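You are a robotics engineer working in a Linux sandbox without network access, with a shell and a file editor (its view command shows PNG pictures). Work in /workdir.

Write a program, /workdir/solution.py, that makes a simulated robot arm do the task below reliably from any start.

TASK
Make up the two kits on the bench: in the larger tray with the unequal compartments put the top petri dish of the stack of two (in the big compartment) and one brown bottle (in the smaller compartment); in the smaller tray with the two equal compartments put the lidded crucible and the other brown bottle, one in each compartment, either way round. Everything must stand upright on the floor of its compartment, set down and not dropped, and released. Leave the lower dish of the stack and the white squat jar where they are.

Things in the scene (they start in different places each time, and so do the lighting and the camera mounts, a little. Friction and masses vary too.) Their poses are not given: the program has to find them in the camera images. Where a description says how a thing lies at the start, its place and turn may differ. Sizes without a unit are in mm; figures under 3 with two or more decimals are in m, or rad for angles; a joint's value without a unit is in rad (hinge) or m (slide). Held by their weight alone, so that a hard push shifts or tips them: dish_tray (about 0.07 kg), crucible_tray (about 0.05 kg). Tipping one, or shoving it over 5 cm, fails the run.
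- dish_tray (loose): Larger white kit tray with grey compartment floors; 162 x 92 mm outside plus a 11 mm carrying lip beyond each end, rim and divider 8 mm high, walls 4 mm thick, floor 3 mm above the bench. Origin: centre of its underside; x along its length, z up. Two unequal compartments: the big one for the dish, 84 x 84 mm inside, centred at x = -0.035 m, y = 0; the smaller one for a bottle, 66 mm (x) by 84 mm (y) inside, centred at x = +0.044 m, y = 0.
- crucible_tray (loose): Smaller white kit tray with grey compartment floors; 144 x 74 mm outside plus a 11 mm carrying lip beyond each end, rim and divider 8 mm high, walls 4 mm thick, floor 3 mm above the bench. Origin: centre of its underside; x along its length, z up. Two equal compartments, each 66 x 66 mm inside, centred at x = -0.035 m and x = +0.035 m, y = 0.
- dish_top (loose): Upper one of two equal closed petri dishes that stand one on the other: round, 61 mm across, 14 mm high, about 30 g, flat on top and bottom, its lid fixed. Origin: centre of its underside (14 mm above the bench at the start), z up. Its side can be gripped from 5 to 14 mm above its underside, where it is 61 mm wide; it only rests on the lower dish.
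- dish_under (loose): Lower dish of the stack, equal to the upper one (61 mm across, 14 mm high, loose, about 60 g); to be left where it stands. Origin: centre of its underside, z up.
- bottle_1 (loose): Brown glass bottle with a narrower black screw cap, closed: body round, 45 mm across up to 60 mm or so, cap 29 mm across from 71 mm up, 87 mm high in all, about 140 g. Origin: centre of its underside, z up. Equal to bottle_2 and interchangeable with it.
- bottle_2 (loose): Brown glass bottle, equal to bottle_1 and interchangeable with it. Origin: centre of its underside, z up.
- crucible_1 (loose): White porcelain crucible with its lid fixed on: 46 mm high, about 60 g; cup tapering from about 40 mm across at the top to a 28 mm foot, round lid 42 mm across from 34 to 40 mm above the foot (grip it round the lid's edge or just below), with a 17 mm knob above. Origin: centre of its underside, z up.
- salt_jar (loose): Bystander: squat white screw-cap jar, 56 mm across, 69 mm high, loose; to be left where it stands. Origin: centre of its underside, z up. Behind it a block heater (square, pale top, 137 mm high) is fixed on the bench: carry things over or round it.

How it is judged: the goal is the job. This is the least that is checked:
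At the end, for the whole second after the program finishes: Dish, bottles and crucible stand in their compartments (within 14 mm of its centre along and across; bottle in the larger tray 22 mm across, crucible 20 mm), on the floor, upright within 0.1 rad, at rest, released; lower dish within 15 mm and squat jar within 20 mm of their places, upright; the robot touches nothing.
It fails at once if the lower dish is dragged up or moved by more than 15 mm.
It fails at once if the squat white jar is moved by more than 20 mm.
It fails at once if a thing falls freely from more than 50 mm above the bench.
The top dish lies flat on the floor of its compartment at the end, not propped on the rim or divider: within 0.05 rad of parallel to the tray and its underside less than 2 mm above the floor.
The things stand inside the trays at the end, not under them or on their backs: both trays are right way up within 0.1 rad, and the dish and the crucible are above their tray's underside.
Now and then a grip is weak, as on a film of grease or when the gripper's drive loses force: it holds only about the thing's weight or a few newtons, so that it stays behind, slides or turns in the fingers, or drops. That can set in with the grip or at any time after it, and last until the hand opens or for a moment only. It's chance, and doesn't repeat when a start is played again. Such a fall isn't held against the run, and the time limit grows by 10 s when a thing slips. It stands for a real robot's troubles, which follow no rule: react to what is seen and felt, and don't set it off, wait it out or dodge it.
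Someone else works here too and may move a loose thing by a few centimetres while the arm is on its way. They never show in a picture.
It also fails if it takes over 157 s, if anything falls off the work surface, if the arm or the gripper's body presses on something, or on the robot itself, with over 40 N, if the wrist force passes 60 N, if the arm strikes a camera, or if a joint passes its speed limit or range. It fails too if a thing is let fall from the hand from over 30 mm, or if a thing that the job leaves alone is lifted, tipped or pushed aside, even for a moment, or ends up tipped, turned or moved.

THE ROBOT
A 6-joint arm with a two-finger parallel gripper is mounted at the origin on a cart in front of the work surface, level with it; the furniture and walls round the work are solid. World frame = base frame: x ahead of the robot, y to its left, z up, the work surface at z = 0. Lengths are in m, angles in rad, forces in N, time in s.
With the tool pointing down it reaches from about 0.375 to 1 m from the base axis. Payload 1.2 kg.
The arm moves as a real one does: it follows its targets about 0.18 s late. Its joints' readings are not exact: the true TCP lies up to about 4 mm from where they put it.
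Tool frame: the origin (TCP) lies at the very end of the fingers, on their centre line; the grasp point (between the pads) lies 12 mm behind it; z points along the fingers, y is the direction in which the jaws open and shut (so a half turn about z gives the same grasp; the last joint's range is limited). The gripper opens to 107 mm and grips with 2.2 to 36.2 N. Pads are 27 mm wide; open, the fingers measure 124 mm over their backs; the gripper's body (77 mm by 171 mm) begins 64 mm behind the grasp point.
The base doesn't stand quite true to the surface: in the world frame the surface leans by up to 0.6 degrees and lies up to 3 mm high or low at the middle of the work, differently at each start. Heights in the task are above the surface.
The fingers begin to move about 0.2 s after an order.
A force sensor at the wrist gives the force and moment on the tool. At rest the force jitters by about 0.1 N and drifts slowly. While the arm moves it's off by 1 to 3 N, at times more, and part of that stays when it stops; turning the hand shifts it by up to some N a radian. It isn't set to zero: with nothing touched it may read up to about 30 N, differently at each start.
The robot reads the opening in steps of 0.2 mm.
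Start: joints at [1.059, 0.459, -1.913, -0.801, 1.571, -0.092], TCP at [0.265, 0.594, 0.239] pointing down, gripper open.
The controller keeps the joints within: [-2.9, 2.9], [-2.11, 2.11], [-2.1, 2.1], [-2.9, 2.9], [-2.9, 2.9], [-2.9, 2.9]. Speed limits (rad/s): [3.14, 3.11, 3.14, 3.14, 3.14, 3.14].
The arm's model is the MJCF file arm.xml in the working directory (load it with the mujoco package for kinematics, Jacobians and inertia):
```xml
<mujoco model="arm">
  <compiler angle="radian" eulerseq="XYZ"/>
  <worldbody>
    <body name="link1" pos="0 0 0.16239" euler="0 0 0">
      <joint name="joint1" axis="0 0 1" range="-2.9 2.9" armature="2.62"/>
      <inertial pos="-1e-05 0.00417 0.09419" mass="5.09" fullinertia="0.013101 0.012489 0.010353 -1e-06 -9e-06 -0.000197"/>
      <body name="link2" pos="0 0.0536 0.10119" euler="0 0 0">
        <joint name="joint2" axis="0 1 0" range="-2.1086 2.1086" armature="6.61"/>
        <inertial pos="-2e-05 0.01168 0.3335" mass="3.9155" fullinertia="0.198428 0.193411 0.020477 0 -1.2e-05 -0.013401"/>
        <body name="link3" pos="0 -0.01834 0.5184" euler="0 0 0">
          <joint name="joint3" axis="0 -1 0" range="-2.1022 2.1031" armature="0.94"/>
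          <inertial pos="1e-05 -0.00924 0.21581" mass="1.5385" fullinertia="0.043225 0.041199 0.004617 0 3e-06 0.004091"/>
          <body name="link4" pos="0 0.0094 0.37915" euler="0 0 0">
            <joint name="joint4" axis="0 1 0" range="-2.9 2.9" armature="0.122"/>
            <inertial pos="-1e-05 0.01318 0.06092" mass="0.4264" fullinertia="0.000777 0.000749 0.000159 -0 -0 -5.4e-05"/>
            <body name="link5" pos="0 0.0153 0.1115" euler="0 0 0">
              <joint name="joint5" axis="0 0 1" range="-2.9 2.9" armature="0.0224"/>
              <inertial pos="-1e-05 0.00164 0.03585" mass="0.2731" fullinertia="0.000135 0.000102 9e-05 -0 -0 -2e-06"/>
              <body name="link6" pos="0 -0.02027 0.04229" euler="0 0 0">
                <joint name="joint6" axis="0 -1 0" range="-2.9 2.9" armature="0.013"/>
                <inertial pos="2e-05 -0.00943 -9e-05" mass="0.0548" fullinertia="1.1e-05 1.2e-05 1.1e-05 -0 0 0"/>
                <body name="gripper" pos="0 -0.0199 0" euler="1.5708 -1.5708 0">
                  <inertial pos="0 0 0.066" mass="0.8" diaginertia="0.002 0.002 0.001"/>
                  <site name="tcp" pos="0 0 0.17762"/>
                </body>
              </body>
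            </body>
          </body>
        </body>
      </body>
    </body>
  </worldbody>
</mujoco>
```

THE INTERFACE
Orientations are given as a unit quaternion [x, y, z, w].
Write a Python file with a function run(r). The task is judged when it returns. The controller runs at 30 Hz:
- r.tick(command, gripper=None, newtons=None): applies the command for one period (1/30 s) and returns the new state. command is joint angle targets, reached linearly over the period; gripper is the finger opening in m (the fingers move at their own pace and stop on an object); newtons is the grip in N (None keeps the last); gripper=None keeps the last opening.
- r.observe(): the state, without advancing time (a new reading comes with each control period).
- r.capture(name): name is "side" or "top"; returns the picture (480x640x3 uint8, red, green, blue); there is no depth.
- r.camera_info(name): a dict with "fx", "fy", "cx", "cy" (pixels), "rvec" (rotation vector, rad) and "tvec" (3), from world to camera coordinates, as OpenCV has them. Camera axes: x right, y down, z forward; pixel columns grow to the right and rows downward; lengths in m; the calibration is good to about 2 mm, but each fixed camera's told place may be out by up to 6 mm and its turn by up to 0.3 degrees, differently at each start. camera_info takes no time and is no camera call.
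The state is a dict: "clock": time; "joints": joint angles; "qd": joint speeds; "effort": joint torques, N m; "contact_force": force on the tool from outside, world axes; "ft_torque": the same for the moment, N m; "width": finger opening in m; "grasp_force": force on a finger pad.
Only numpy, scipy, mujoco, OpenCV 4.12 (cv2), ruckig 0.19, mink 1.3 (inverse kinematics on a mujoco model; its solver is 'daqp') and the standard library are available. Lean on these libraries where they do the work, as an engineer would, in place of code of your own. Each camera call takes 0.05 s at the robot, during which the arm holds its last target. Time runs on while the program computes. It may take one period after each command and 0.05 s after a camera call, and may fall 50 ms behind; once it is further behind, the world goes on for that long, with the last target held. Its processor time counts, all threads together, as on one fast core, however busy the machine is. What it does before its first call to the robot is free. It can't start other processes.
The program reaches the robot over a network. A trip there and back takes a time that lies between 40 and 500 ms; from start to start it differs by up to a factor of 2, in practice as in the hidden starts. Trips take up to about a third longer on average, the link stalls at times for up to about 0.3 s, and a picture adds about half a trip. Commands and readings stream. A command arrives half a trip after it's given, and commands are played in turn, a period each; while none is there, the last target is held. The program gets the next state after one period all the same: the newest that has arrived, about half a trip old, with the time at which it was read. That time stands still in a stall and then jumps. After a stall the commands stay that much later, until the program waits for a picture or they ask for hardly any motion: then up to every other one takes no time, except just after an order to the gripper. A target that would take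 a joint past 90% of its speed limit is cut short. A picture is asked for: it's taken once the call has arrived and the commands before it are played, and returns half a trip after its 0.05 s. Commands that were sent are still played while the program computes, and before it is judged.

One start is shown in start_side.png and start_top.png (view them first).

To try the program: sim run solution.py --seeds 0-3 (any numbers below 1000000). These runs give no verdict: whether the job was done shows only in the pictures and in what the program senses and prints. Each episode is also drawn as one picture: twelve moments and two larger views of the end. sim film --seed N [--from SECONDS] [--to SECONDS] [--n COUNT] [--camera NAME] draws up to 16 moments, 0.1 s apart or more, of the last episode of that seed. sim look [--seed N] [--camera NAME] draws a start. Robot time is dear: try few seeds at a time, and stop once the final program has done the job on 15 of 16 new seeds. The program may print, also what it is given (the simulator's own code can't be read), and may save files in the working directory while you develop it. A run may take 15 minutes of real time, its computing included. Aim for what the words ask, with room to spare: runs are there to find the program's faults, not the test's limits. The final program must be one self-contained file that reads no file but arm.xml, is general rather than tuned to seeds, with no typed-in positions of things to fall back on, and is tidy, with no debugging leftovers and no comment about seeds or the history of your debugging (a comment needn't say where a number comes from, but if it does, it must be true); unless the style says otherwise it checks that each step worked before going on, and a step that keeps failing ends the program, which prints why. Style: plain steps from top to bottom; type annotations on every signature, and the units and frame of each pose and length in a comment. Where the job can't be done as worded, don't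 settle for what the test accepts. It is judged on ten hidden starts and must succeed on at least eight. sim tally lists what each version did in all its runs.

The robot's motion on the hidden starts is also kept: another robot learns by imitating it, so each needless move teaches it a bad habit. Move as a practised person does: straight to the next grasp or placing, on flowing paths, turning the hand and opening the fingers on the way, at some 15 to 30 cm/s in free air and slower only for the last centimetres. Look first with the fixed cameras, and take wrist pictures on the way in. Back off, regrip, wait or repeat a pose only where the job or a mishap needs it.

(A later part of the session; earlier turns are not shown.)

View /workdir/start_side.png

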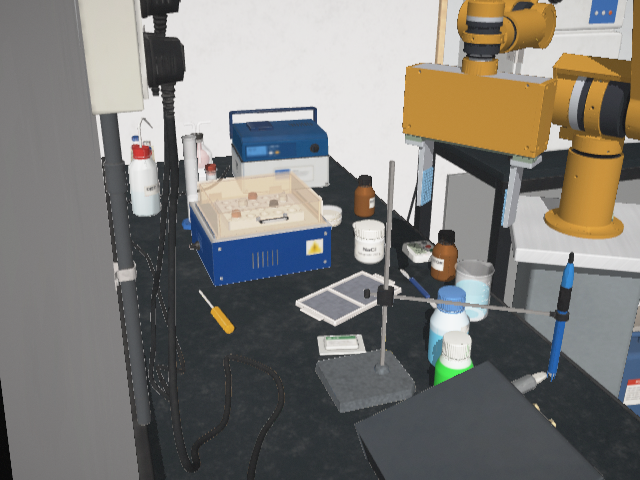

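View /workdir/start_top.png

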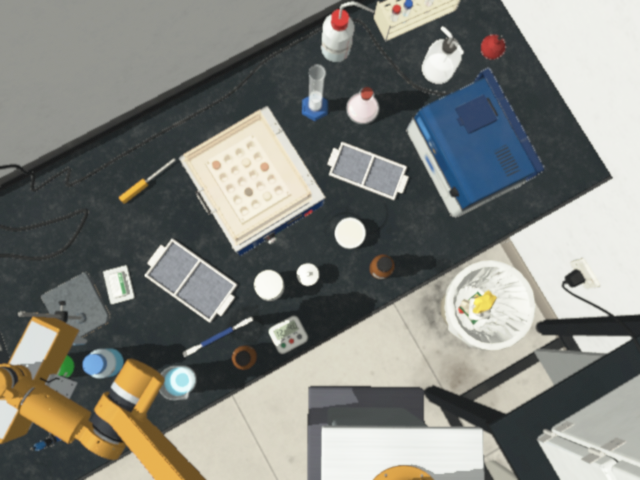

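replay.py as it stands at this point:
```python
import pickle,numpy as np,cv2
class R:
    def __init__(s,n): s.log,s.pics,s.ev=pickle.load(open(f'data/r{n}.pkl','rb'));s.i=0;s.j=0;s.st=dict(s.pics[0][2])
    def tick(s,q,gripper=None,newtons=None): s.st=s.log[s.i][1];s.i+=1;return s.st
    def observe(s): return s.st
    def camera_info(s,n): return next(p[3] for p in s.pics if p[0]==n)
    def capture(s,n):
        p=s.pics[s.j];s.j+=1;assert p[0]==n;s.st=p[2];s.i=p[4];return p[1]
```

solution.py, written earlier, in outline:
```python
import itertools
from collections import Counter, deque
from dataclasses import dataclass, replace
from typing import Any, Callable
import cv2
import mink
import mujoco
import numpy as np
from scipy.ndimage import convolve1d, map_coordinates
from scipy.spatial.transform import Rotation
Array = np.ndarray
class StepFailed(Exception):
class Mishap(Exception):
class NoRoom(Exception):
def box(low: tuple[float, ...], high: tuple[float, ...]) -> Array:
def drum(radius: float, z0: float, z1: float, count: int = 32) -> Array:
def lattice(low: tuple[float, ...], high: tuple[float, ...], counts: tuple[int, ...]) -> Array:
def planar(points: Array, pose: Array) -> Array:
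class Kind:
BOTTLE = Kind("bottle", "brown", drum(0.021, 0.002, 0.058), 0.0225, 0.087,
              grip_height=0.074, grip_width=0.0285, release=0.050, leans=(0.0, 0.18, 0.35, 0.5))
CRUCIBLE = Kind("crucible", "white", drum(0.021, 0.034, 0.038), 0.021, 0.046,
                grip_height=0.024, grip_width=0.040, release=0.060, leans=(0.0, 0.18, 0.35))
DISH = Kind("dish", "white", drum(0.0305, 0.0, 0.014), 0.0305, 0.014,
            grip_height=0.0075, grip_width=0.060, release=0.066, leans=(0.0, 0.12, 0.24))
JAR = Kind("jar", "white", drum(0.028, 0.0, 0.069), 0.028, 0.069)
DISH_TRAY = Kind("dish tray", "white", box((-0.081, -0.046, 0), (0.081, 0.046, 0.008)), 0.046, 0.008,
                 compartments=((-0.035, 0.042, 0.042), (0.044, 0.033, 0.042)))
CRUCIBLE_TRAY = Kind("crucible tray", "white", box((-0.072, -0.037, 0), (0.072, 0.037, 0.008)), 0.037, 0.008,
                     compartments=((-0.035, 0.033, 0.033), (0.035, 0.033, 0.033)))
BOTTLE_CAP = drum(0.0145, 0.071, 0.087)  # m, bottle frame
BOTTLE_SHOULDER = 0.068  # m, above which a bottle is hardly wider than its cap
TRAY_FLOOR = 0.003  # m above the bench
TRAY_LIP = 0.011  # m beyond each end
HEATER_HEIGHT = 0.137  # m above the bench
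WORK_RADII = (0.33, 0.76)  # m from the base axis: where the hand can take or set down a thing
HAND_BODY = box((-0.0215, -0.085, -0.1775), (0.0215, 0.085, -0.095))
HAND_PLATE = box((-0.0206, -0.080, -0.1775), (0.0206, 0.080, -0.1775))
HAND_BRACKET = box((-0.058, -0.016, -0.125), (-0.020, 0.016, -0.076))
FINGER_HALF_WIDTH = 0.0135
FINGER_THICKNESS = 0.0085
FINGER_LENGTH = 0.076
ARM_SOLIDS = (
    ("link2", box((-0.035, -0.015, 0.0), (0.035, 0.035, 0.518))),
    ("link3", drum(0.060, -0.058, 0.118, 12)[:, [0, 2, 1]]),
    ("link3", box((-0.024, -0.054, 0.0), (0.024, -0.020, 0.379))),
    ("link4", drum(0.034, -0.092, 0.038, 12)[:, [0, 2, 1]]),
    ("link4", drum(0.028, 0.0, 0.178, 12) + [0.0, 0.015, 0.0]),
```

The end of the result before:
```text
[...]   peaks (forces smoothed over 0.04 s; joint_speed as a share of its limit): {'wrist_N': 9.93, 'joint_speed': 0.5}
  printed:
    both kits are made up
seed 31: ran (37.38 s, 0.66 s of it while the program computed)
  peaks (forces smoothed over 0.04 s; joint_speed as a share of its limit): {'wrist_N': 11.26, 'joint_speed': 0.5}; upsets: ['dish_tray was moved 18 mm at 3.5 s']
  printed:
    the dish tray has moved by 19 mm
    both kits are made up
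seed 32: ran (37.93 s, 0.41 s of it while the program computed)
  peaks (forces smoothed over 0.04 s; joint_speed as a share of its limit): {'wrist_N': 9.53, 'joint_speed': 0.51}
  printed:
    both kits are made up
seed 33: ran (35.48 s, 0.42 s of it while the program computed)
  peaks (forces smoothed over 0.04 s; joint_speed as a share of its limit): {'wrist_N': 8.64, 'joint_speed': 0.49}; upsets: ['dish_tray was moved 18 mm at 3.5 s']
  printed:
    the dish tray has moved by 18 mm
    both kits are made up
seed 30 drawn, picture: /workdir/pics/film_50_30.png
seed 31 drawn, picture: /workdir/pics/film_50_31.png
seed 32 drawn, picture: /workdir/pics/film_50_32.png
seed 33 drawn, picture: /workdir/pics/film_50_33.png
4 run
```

```bash
cd /workdir && cat > ends.py <<'E'
import sys,cv2,numpy as np
rows=[]
for f in sys.argv[1:]:
    im=cv2.imread(f);b=im[675:]
    t=cv2.resize(b[90:330,90:450],None,fx=2,fy=2,interpolation=cv2.INTER_CUBIC)
    s=cv2.resize(b[130:370,760:1060],None,fx=2,fy=2,interpolation=cv2.INTER_CUBIC)
    rows.append(np.hstack([t,s]))
cv2.imwrite('pics/ends.png',np.vstack(rows))
E
python ends.py pics/film_50_3[0-3].png
```

View /workdir/pics/ends.png

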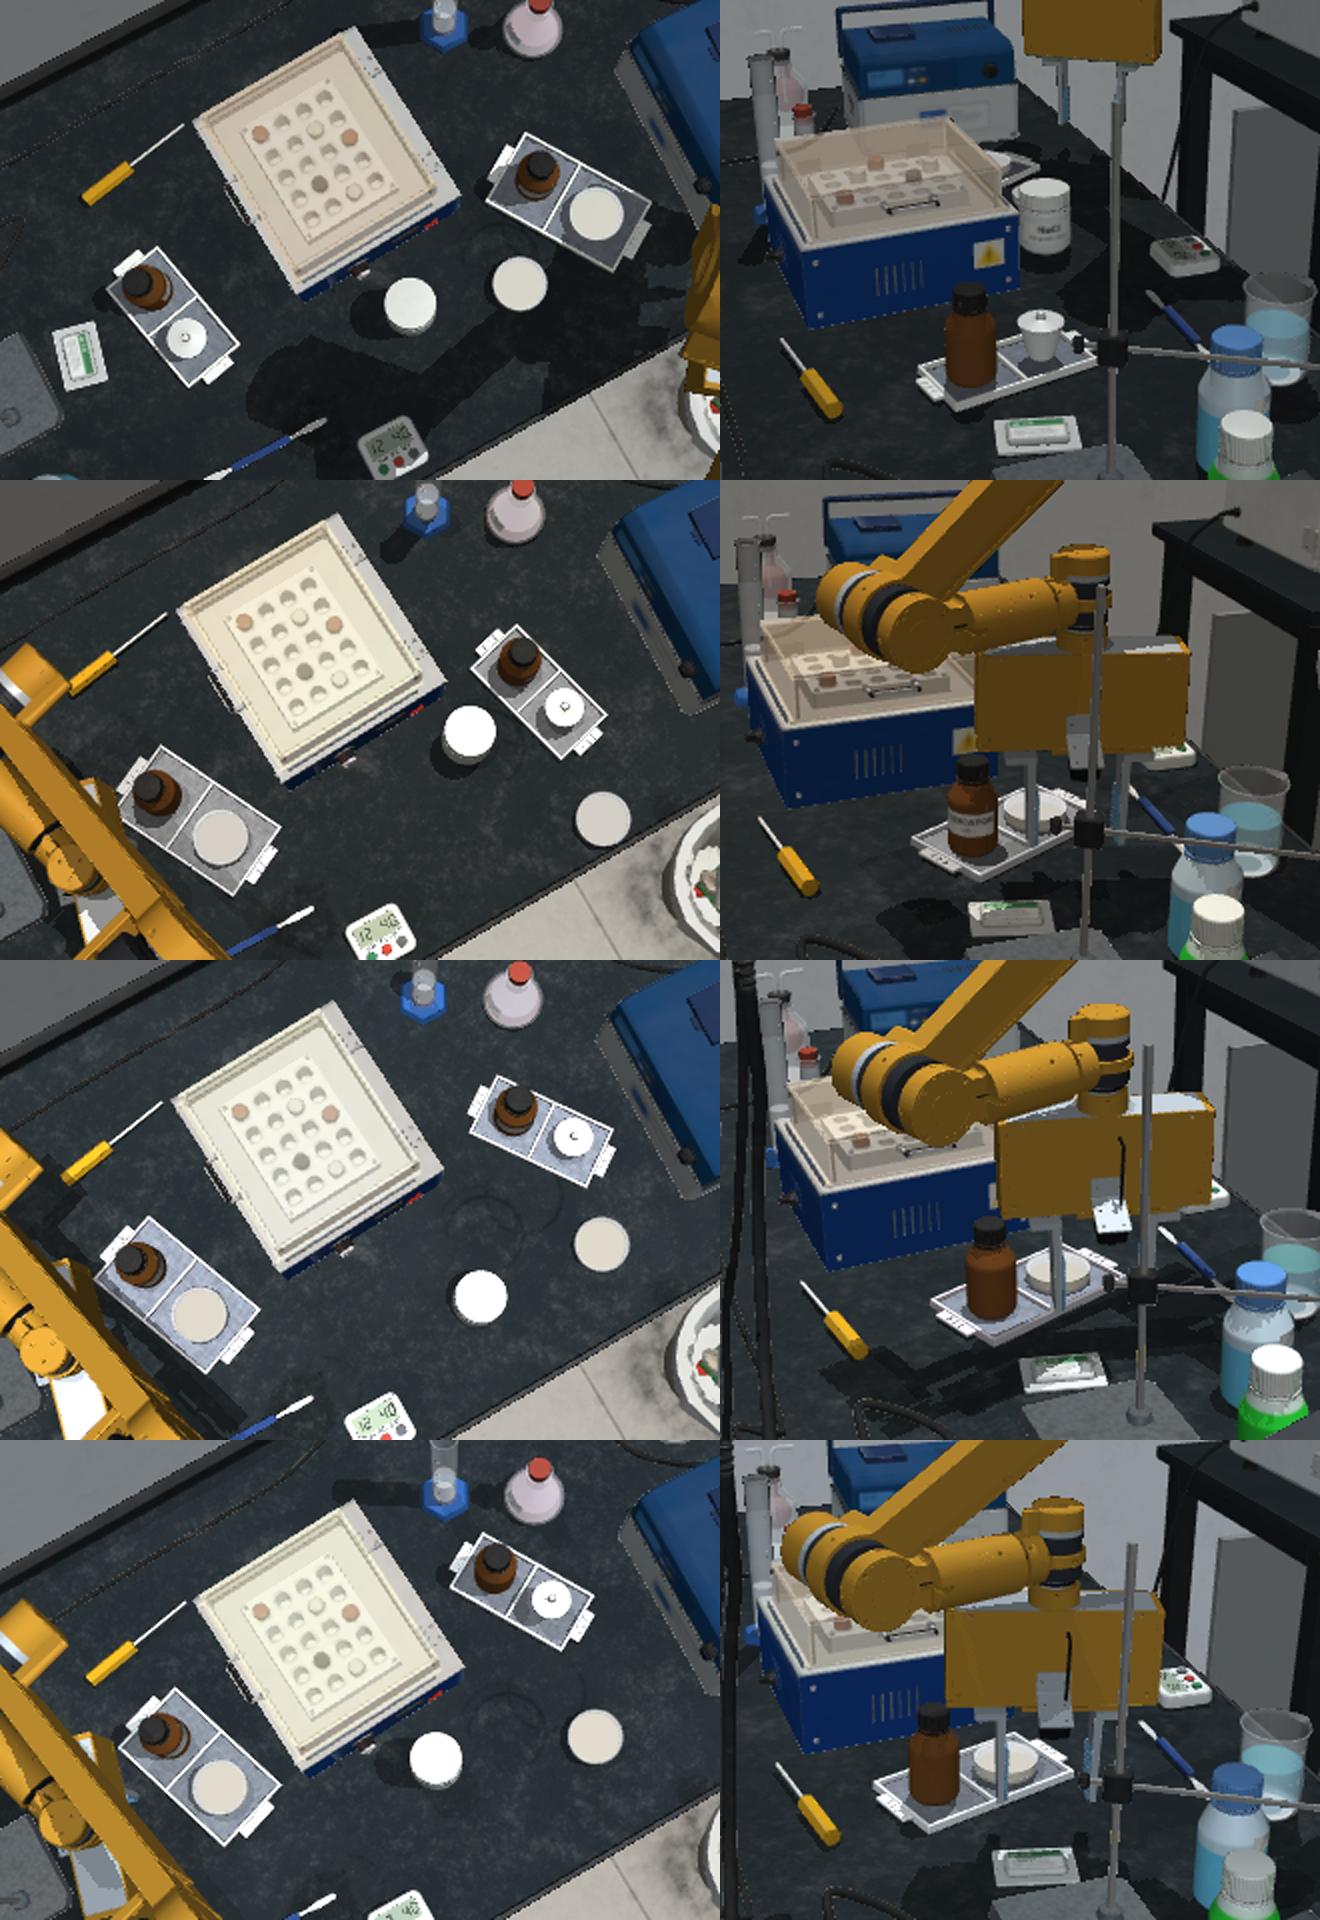

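```bash
cd /workdir && cat > t20.py <<'E'
import glob,os,cv2
from replay import *
import solution as S
np.set_printoptions(precision=3,suppress=True,linewidth=200)
fs=sorted(glob.glob('data/r*.pkl'),key=os.path.getmtime)[-10:]
r=R(fs[-1][6:-4]);w=S.Worker(r)
cv2.imwrite('pics/a.png',np.hstack([cv2.resize(r.pics[0][1][200:480,0:260,::-1],None,fx=3,fy=3),cv2.resize(r.pics[1][1][160:440,300:560,::-1],None,fx=3,fy=3)]))
for f in fs:
    r=R(f[6:-4]);w=S.Worker(r);import pickle;log=pickle.load(open(f,'rb'))[0]
    P=np.array([w.model.tool(l[0])[1] for l in log[100:]])
    print(f,P[-1],P[P[:,1].argmax()],[t.pose for t in w.scene.trays])
E
python t20.py
```

View /workdir/pics/a.png

```text
data/r0.21401.pkl [ 0.456 -0.076  0.038] [0.466 0.475 0.085] [array([0.561, 0.001, 0.906]), array([0.448, 0.444, 1.078])]
data/r0.20138.pkl [0.4   0.474 0.042] [0.4   0.474 0.042] [array([0.451, 0.416, 0.895]), array([0.689, 0.08 , 1.25 ])]
data/r0.18039.pkl [0.438 0.475 0.041] [0.524 0.477 0.08 ] [array([0.492, 0.446, 0.775]), array([0.656, 0.091, 0.728])]
data/r0.21752.pkl [0.335 0.47  0.042] [0.485 0.521 0.115] [array([0.48 , 0.476, 0.71 ]), array([0.635, 0.049, 1.055])]
data/r0.21010.pkl [0.473 0.025 0.036] [0.546 0.49  0.078] [array([0.648, 0.046, 0.683]), array([0.522, 0.462, 0.894])]
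data/r0.20927.pkl [0.348 0.458 0.04 ] [0.495 0.458 0.08 ] [array([0.461, 0.43 , 0.697]), array([0.611, 0.059, 1.029])]
data/r0.18741.pkl [0.319 0.451 0.038] [0.447 0.468 0.077] [array([0.445, 0.412, 1.018]), array([0.675, 0.085, 1.344])]
data/r0.17790.pkl [ 0.46  -0.042  0.04 ] [0.493 0.435 0.079] [array([0.615, 0.053, 0.714]), array([0.467, 0.41 , 0.729])]
data/r0.16359.pkl [0.528 0.007 0.043] [0.526 0.474 0.083] [array([0.623, 0.067, 0.727]), array([0.499, 0.448, 0.799])]
data/r0.19384.pkl [0.345 0.462 0.037] [0.468 0.482 0.11 ] [array([0.446, 0.441, 1.106]), array([0.655, 0.077, 1.235])]
```

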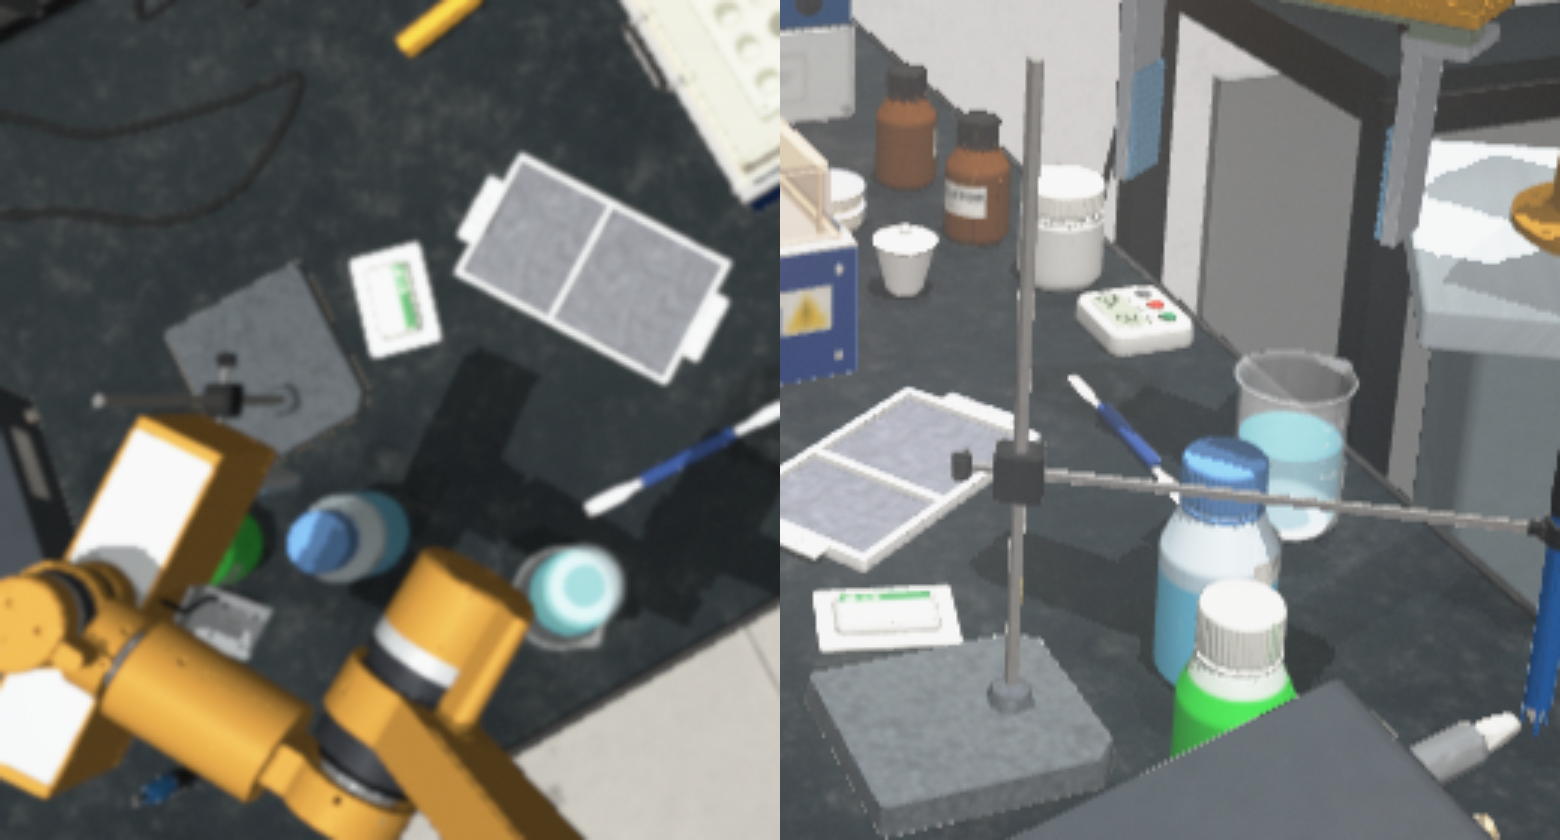

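```bash
cd /workdir && cat > t21.py <<'E'
import glob,os,cv2,pickle,sys
from replay import *
import solution as S
from scipy.spatial import ConvexHull
np.set_printoptions(precision=3,suppress=True,linewidth=200)
fs=sorted(glob.glob('data/r*.pkl'),key=os.path.getmtime)[-10:]
w=S.Worker(R(fs[-1][6:-4]));c=w.scene.top
rod=c.unproject(np.array([95.,333]),.02);print('rod',rod,[(z,c.project(np.array([*rod[:2],z]))) for z in(.25,.28,.3,.33)])
blue=c.unproject(np.array([121.,378]),0);print('blue',blue,[(z,c.project(np.array([*blue[:2],z]))) for z in(.1,.13,.15)])
beak=c.unproject(np.array([192.,396]),0);print(beak)
obs={'rod':np.array([[*rod[:2],z] for z in np.linspace(0,.3,16)]),'blue':S.drum(.03,.02,.09,8).tolist()+S.drum(.02,.11,.135,8).tolist()+np.array([*blue[:2],0]),'beaker':S.drum(.035,.03,.09,8)+[*beak[:2],0]}
for f in fs:
    log=pickle.load(open(f,'rb'))[0];best={k:(9,0) for k in obs}
    for l in log[::4]:
        for s in w.model.arm_solids(l[0])[2:]+w.model.hand_solids(l[0],l[1]['width']):
            if s[:,1].max()<.4 or s[:,2].min()>.4: continue
            eq=ConvexHull(s).equations
            for k,p in obs.items():
                d=(p@eq[:,:3].T+eq[:,3]).max(1).min()
                if d<best[k][0]:best[k]=(round(float(d),3),round(l[1]['clock'],1))
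    print(f,best)
E
python t21.py
```

```text
rod [0.356 0.638 0.02 ] [(0.25, array([ 49.773, 333.873])), (0.28, array([ 42.472, 334.014])), (0.3, array([ 37.378, 334.112])), (0.33, array([ 29.371, 334.267]))]
blue [0.267 0.587 0.   ] [(0.1, array([105.547, 381.904])), (0.13, array([100.423, 383.198])), (0.15, array([ 96.865, 384.097]))]
[0.234 0.444 0.   ]
data/r0.21401.pkl {'rod': (0.056, 0.7), 'blue': (0.067, 1.3), 'beaker': (0.069, 23.7)}
data/r0.20138.pkl {'rod': (0.041, 1.9), 'blue': (0.051, 34.9), 'beaker': (0.098, 1.8)}
data/r0.18039.pkl {'rod': (0.056, 0.8), 'blue': (0.064, 1.5), 'beaker': (0.088, 1.8)}
data/r0.21752.pkl {'rod': (0.043, 1.8), 'blue': (0.043, 34.8), 'beaker': (0.028, 34.8)}
data/r0.21010.pkl {'rod': (0.038, 1.8), 'blue': (0.064, 3.1), 'beaker': (0.046, 5.2)}
data/r0.20927.pkl {'rod': (0.042, 1.8), 'blue': (0.04, 44.7), 'beaker': (0.023, 22.2)}
data/r0.18741.pkl {'rod': (0.039, 1.6), 'blue': (0.038, 31.3), 'beaker': (0.028, 31.3)}
data/r0.17790.pkl {'rod': (0.052, 1.8), 'blue': (0.063, 1.5), 'beaker': (0.061, 4.8)}
data/r0.16359.pkl {'rod': (0.056, 0.8), 'blue': (0.064, 1.5), 'beaker': (0.091, 1.7)}
data/r0.19384.pkl {'rod': (0.056, 1.0), 'blue': (0.061, 1.6), 'beaker': (0.037, 39.4)}
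```

```bash
cd /workdir && sim run solution.py --seeds 34-37 | tee out.txt; python ends.py $(grep -o '/workdir/pics/film[^ ]*' out.txt)
```

View /workdir/pics/ends.png

```text
seed 34: ran (35.87 s, 0.47 s of it while the program computed)
  peaks (forces smoothed over 0.04 s; joint_speed as a share of its limit): {'wrist_N': 9.05, 'joint_speed': 0.53}
  printed:
    both kits are made up
seed 35: ran (34.29 s, 0.4 s of it while the program computed)
  peaks (forces smoothed over 0.04 s; joint_speed as a share of its limit): {'wrist_N': 13.74, 'joint_speed': 0.51}; upsets: ['dish_tray was moved 22 mm at 2.4 s']
  printed:
    the dish tray has moved by 22 mm
    both kits are made up
seed 36: ran (44.49 s, 0.71 s of it while the program computed)
  peaks (forces smoothed over 0.04 s; joint_speed as a share of its limit): {'wrist_N': 11.09, 'joint_speed': 0.49}
  printed:
    the dish slipped
    both kits are made up
seed 37: ran (39.21 s, 0.35 s of it while the program computed)
  peaks (forces smoothed over 0.04 s; joint_speed as a share of its limit): {'wrist_N': 9.12, 'joint_speed': 0.51}
  printed:
    both kits are made up
seed 34 drawn, picture: /workdir/pics/film_54_34.png
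seed 35 drawn, picture: /workdir/pics/film_54_35.png
seed 36 drawn, picture: /workdir/pics/film_54_36.png
seed 37 drawn, picture: /workdir/pics/film_54_37.png
4 run
```

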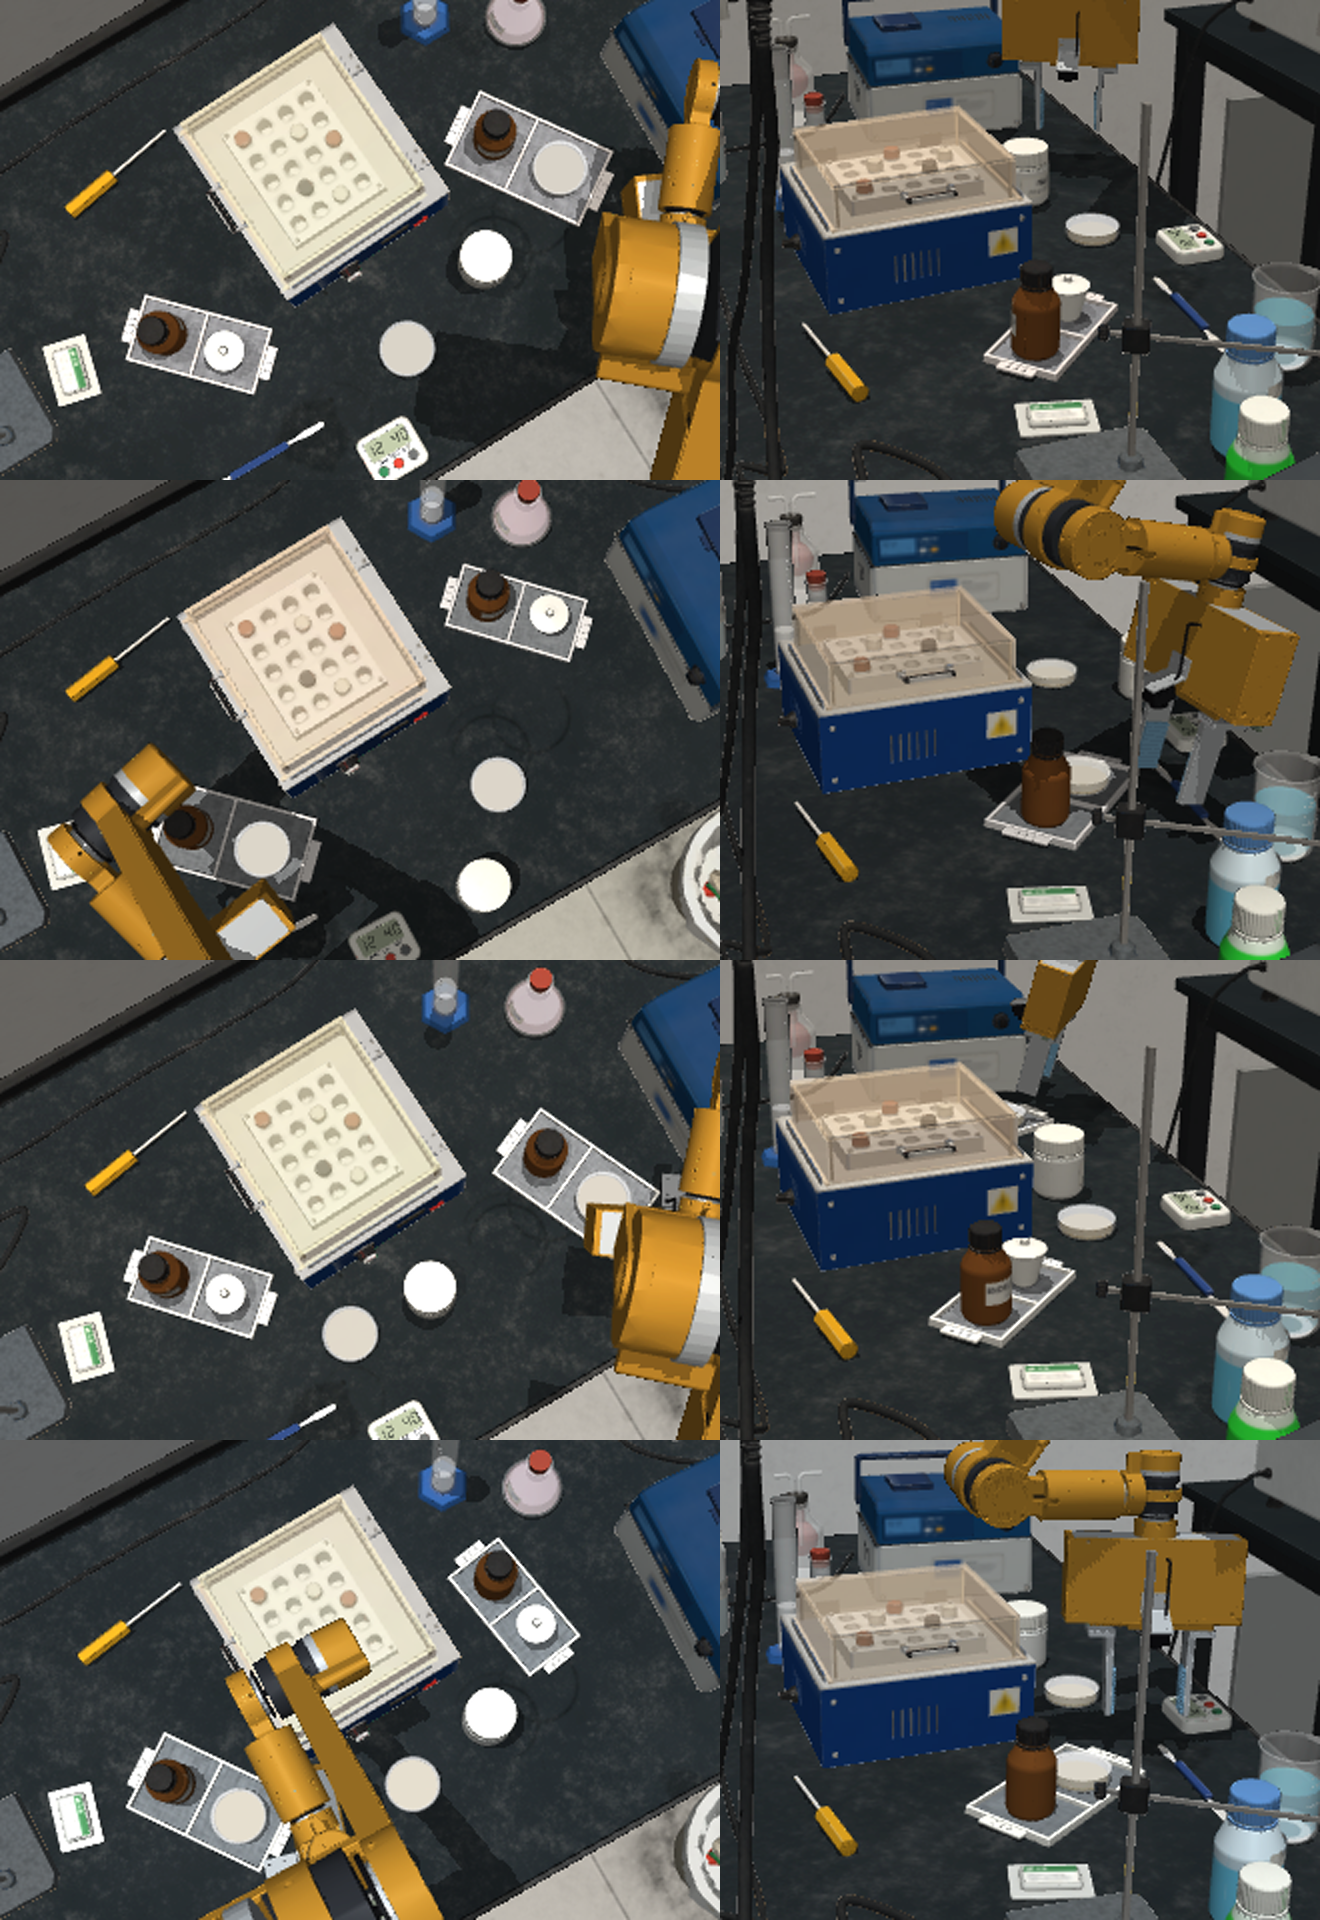

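```bash
cd /workdir && sim run solution.py --seeds 38-41 | tee out.txt; python ends.py $(grep -o '/workdir/pics/film[^ ]*' out.txt)
```

View /workdir/pics/ends.png

```text
seed 38: ran (30.62 s, 0.52 s of it while the program computed)
  peaks (forces smoothed over 0.04 s; joint_speed as a share of its limit): {'wrist_N': 16.83, 'joint_speed': 0.5}; upsets: ['dish_tray was moved 34 mm at 5.0 s']
  printed:
    the dish tray has moved by 36 mm
    giving up: the bottle is not seen standing anywhere; it may have fallen over
seed 39: ran (35.33 s, 0.34 s of it while the program computed)
  peaks (forces smoothed over 0.04 s; joint_speed as a share of its limit): {'wrist_N': 9.51, 'joint_speed': 0.52}
  printed:
    both kits are made up
seed 40: ran (39.72 s, 0.47 s of it while the program computed)
  peaks (forces smoothed over 0.04 s; joint_speed as a share of its limit): {'wrist_N': 10.59, 'joint_speed': 0.49}
  printed:
    both kits are made up
seed 41: ran (38.28 s, 0.72 s of it while the program computed)
  peaks (forces smoothed over 0.04 s; joint_speed as a share of its limit): {'wrist_N': 10.28, 'joint_speed': 0.5}; upsets: ['dish_tray was moved 15 mm at 6.0 s']
  printed:
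    the dish tray has moved by 16 mm
    both kits are made up
seed 38 drawn, picture: /workdir/pics/film_58_38.png
seed 39 drawn, picture: /workdir/pics/film_58_39.png
seed 40 drawn, picture: /workdir/pics/film_58_40.png
seed 41 drawn, picture: /workdir/pics/film_58_41.png
4 run
```

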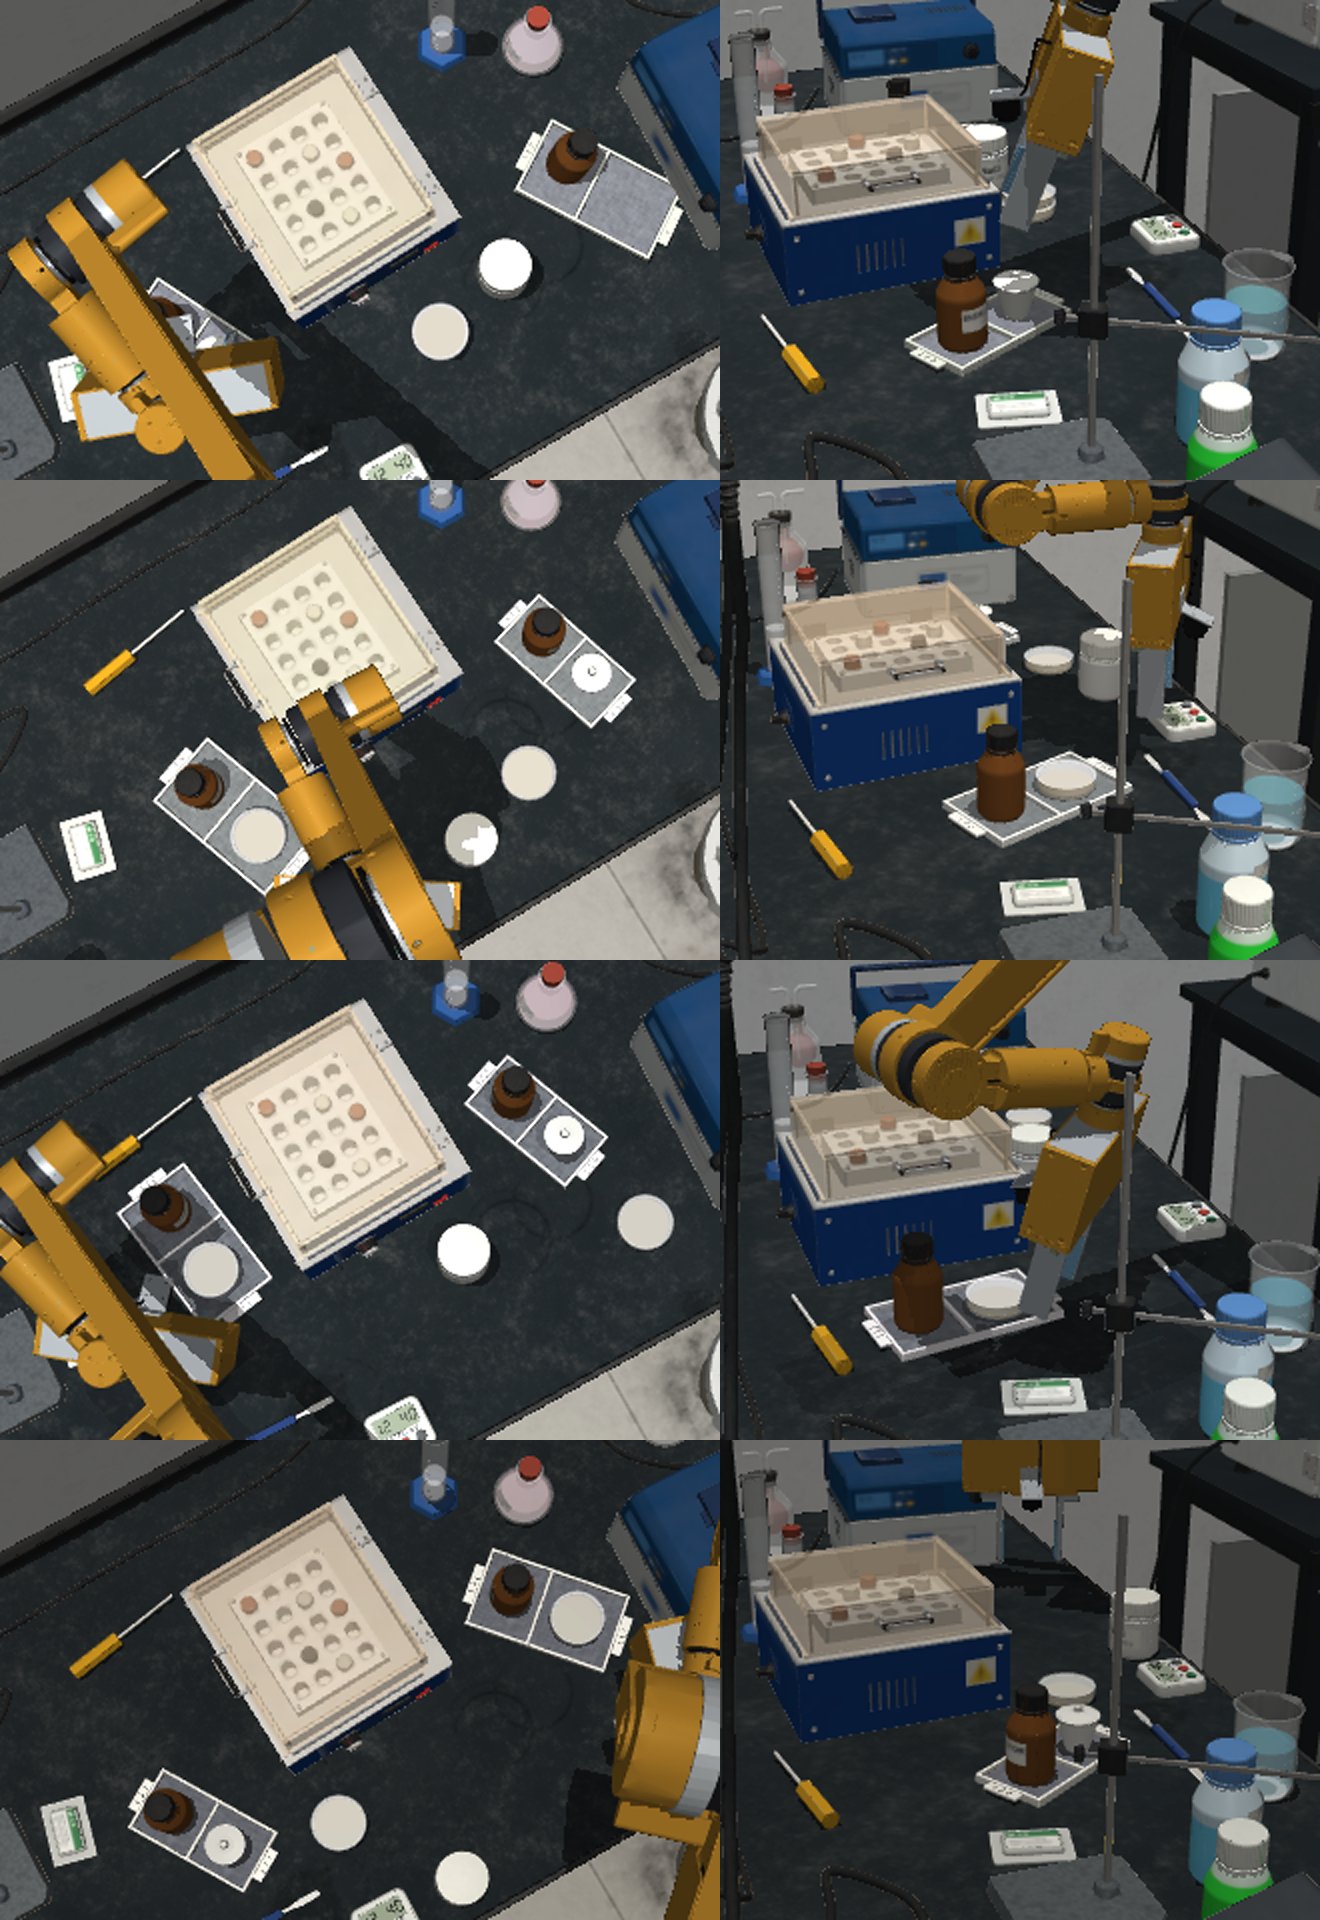

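```bash
cd /workdir && sim film --seed 38 --from 14 --to 22 --n 16 --camera top; sim run dev.py --seeds 38
```

```text
picture: /workdir/pics/part_1_38.png
seed 38: ran (30.7 s, 0.95 s of it while the program computed)
  peaks (forces smoothed over 0.04 s; joint_speed as a share of its limit): {'wrist_N': 14.72, 'joint_speed': 0.5}; upsets: ['dish_tray was moved 34 mm at 5.1 s']
  printed:
      0.4   view bottle (0.19, 'on')
      6.2 the dish tray has moved by 36 mm
      6.3 picked bottle [0.4136 0.134  0.0738 0.3135 0.18  ] w 0.0287 open 0.104
      6.3   view crucible tray (0.19, 'on')
     10.6   down dz mm -0.6 peak z 0.14 [0.4908 0.4793 0.0764 0.3936 0.18  ]
     11.1   view bottle (0.23, 'on')
     15.3 picked bottle [0.4828 0.0599 0.0766 0.3141 0.    ] w 0.0285 open 0.104
     15.3   view dish tray (0.16, 'on')
     17.9   down dz mm 12.9 peak z 0.112 [ 0.6631  0.0529  0.0801 -0.6806  0.    ]
     18.7   view crucible (0.2, 'on')
     22.4 picked crucible [0.4285 0.294  0.0253 0.0312 0.35  ] w 0.0393 open 0.104
     22.4   view crucible tray (0.15, 'on')
     24.5   down dz mm 1.0 peak z 0.06 [0.4531 0.4213 0.0282 0.1778 0.35  ]
     29.4 FAILED the bottle is not seen standing anywhere; it may have fallen over
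     29.4 plane [ 4.5503 -1.99    0.0944] final [('bottle', [-0.5, -0.5]), ('crucible', [-0.1, -0.1])]
    weak [(22.5, 9.4)]
    log 0.20760
seed 38 drawn, picture: /workdir/pics/film_59_38.png
1 run
```

View /workdir/pics/part_1_38.png

```bash
cd /workdir && cat dump.py replay.py t11.py; python dump.py 0.20760 16.3 18.9 2
```

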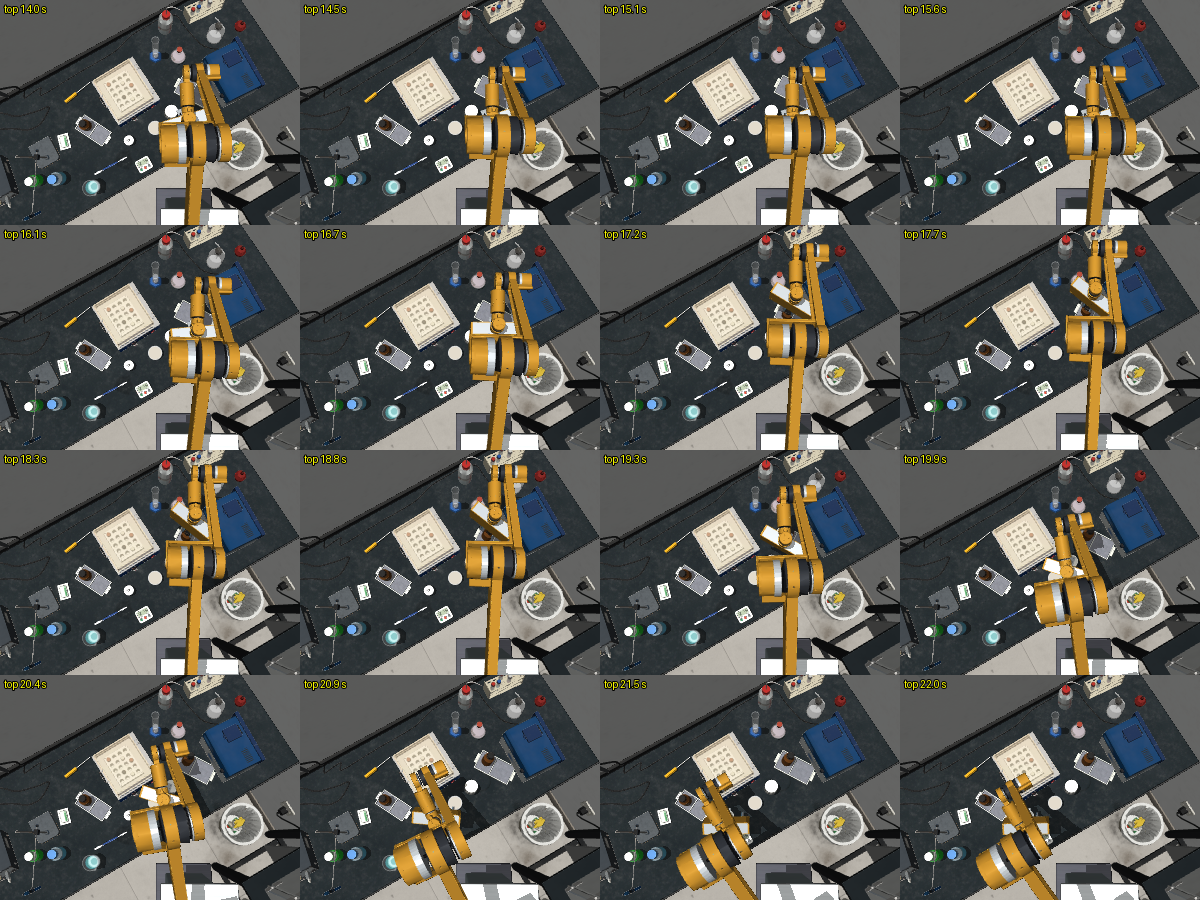

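```text
import sys,pickle,numpy as np
from solution import *
np.set_printoptions(precision=1,suppress=True,linewidth=200)
m=Model()
log,pics,ev=pickle.load(open(f'data/r{sys.argv[1]}.pkl','rb'))
t0,t1=map(float,sys.argv[2:4]);st=int(sys.argv[4]) if len(sys.argv)>4 else 1
F0=None
for l in [l for l in log if t0<=l[1]['clock']<=t1][::st]:
    s=l[1];F0=s['contact_force'] if F0 is None else F0
    print(f"{s['clock']:.2f} cz {m.tool(l[0])[1][2]*1e3:.1f}",m.tool(s['joints'])[1]*1e3,s['contact_force']-F0,f"w {s['width']*1e3:.1f} g {s['grasp_force']:.1f}",l[2] if l[2] is not None else '')
import pickle,numpy as np,cv2
class R:
    def __init__(s,n): s.log,s.pics,s.ev=pickle.load(open(f'data/r{n}.pkl','rb'));s.i=0;s.j=0;s.st=dict(s.pics[0][2])
    def tick(s,q,gripper=None,newtons=None): s.st=s.log[s.i][1];s.i+=1;return s.st
    def observe(s): return s.st
    def camera_info(s,n): return next(p[3] for p in s.pics if p[0]==n)
    def capture(s,n):
        p=s.pics[s.j];s.j+=1;assert p[0]==n;s.st=p[2];s.i=p[4];return p[1]
from replay import *
import sys,importlib
S=importlib.import_module(sys.argv[1])
o=[]
for n in sys.argv[2:]:
    r=R(n);w=S.Worker(r);cam=w.scene.top;im=cv2.resize(r.pics[0][1],None,fx=3,fy=3,interpolation=cv2.INTER_CUBIC)
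    im=(255*(im/255.)**.6).astype('u1')
    for f,l in w.scene.footprints():
        cv2.polylines(im,[cv2.convexHull((cam.project(np.c_[f,0*f[:,0]])*3+1).astype('i4'))],True,(255,0,0) if l>.1 else (0,255,0),1)
    for b,_ in []: cv2.polylines(im,[(b*3+1).astype(int)],True,(255,255,0),1)
    sd=cv2.resize(r.pics[1][1],None,fx=2,fy=2)
    for f,l in w.scene.footprints():
        if l>.1:
            for z in(0,l): cv2.polylines(sd,[cv2.convexHull((w.scene.side.project(np.c_[f,0*f[:,0]+z])*2).astype('i4'))],True,(255,0,0),1)
    im[270:840,1500:1900]=sd[100:670,330:730]
    o.append(im[270:840,600:1900])
cv2.imwrite('pics/ov.png',np.vstack([np.hstack(o[i:i+2]) for i in range(0,len(o),2)])[...,::-1])
16.47 cz 111.2 [526.3  47.5 111.6] [0. 0. 0.] w 28.5 g 12.0 
16.53 cz 111.2 [526.7  47.4 111.7] [-0.1  0.1  0.1] w 28.5 g 12.0 
16.61 cz 111.2 [527.   47.4 111.7] [-0.4  0.5 -0. ] w 28.5 g 12.0 
16.66 cz 111.2 [527.1  47.4 111.7] [-0.3  0.4  0. ] w 28.5 g 12.0 
16.73 cz 111.2 [527.3  47.4 111.6] [-0.4  0.4 -0.1] w 28.5 g 12.0 
16.81 cz 111.3 [528.3  47.4 111.7] [-0.8  0.5 -0.2] w 28.5 g 12.0 
16.87 cz 111.3 [530.7  47.3 111.9] [-1.3  0.2  0.1] w 28.5 g 12.0 
16.94 cz 111.4 [537.   47.3 112.3] [-0.7  0.7  0.1] w 28.5 g 12.0 
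17.01 cz 111.4 [546.2  47.5 112.6] [-1.2  1.1  0.1] w 28.5 g 12.0 
17.05 cz 111.1 [553.7  47.8 112.8] [-0.7  0.9  0.6] w 28.5 g 12.0 
17.05 cz 109.9 [553.7  47.8 112.8] [-0.7  0.9  0.6] w 28.5 g 12.0 
17.05 cz 107.2 [553.7  47.8 112.8] [-0.7  0.9  0.6] w 28.5 g 12.0 
17.05 cz 102.7 [553.7  47.8 112.8] [-0.7  0.9  0.6] w 28.5 g 12.0 
17.34 cz 97.1 [607.1  49.9 108.9] [ 0.5  0.6 -1.6] w 28.5 g 12.0 
17.41 cz 91.8 [609.5  50.1 109. ] [-0.   0.2 -1.2] w 28.5 g 12.0 
17.46 cz 87.7 [610.8  50.2 110. ] [-1.3 -0.1 -0.5] w 28.5 g 12.0 
17.53 cz 85.2 [617.9  50.6 113.3] [-0.9  0.2  0.2] w 28.5 g 12.0 
17.61 cz 83.9 [630.8  51.  114.1] [ 0.1 -0.5  0.9] w 28.5 g 12.0 
17.68 cz 83.3 [642.1  51.5 111.7] [-0.2 -0.2  0.6] w 28.5 g 12.0 
17.74 cz 82.7 [650.9  51.9 107.1] [ 0.2  0.2 -0.6] w 28.5 g 12.0 
17.78 cz 82.2 [654.9  52.  103.7] [-0.2  0.3 -0.8] w 28.5 g 12.0 
17.87 cz 81.7 [659.6  52.3  96.9] [ 0.  -0.7  0.5] w 28.5 g 12.0 
17.94 cz 81.1 [661.  52.  93.] [-0.6 -2.9  8.6] w 28.5 g 12.0 
18.01 cz 93.0 [661.7  51.8  91. ] [-1.5 -3.2 10.4] w 28.5 g 12.0 
18.07 cz 93.0 [662.1  51.7  89.7] [-1.8 -3.6 12.1] w 28.5 g 12.0 
18.62 cz 93.0 [663.1  52.6  92.2] [-0.4 -0.1  1.4] w 42.9 g 0.0 
18.68 cz 93.0 [663.   52.8  92.4] [-0.5  0.   1.1] w 47.9 g 0.0 
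18.75 cz 93.2 [662.9  52.9  92.5] [-0.6 -0.2  1.2] w 49.5 g 0.0 
18.82 cz 94.6 [662.9  52.9  92.6] [-0.4 -0.3  1. ] w 49.8 g 0.0 
18.88 cz 97.5 [662.9  52.9  92.6] [-0.4 -0.1  1.1] w 50.0 g 0.0
```

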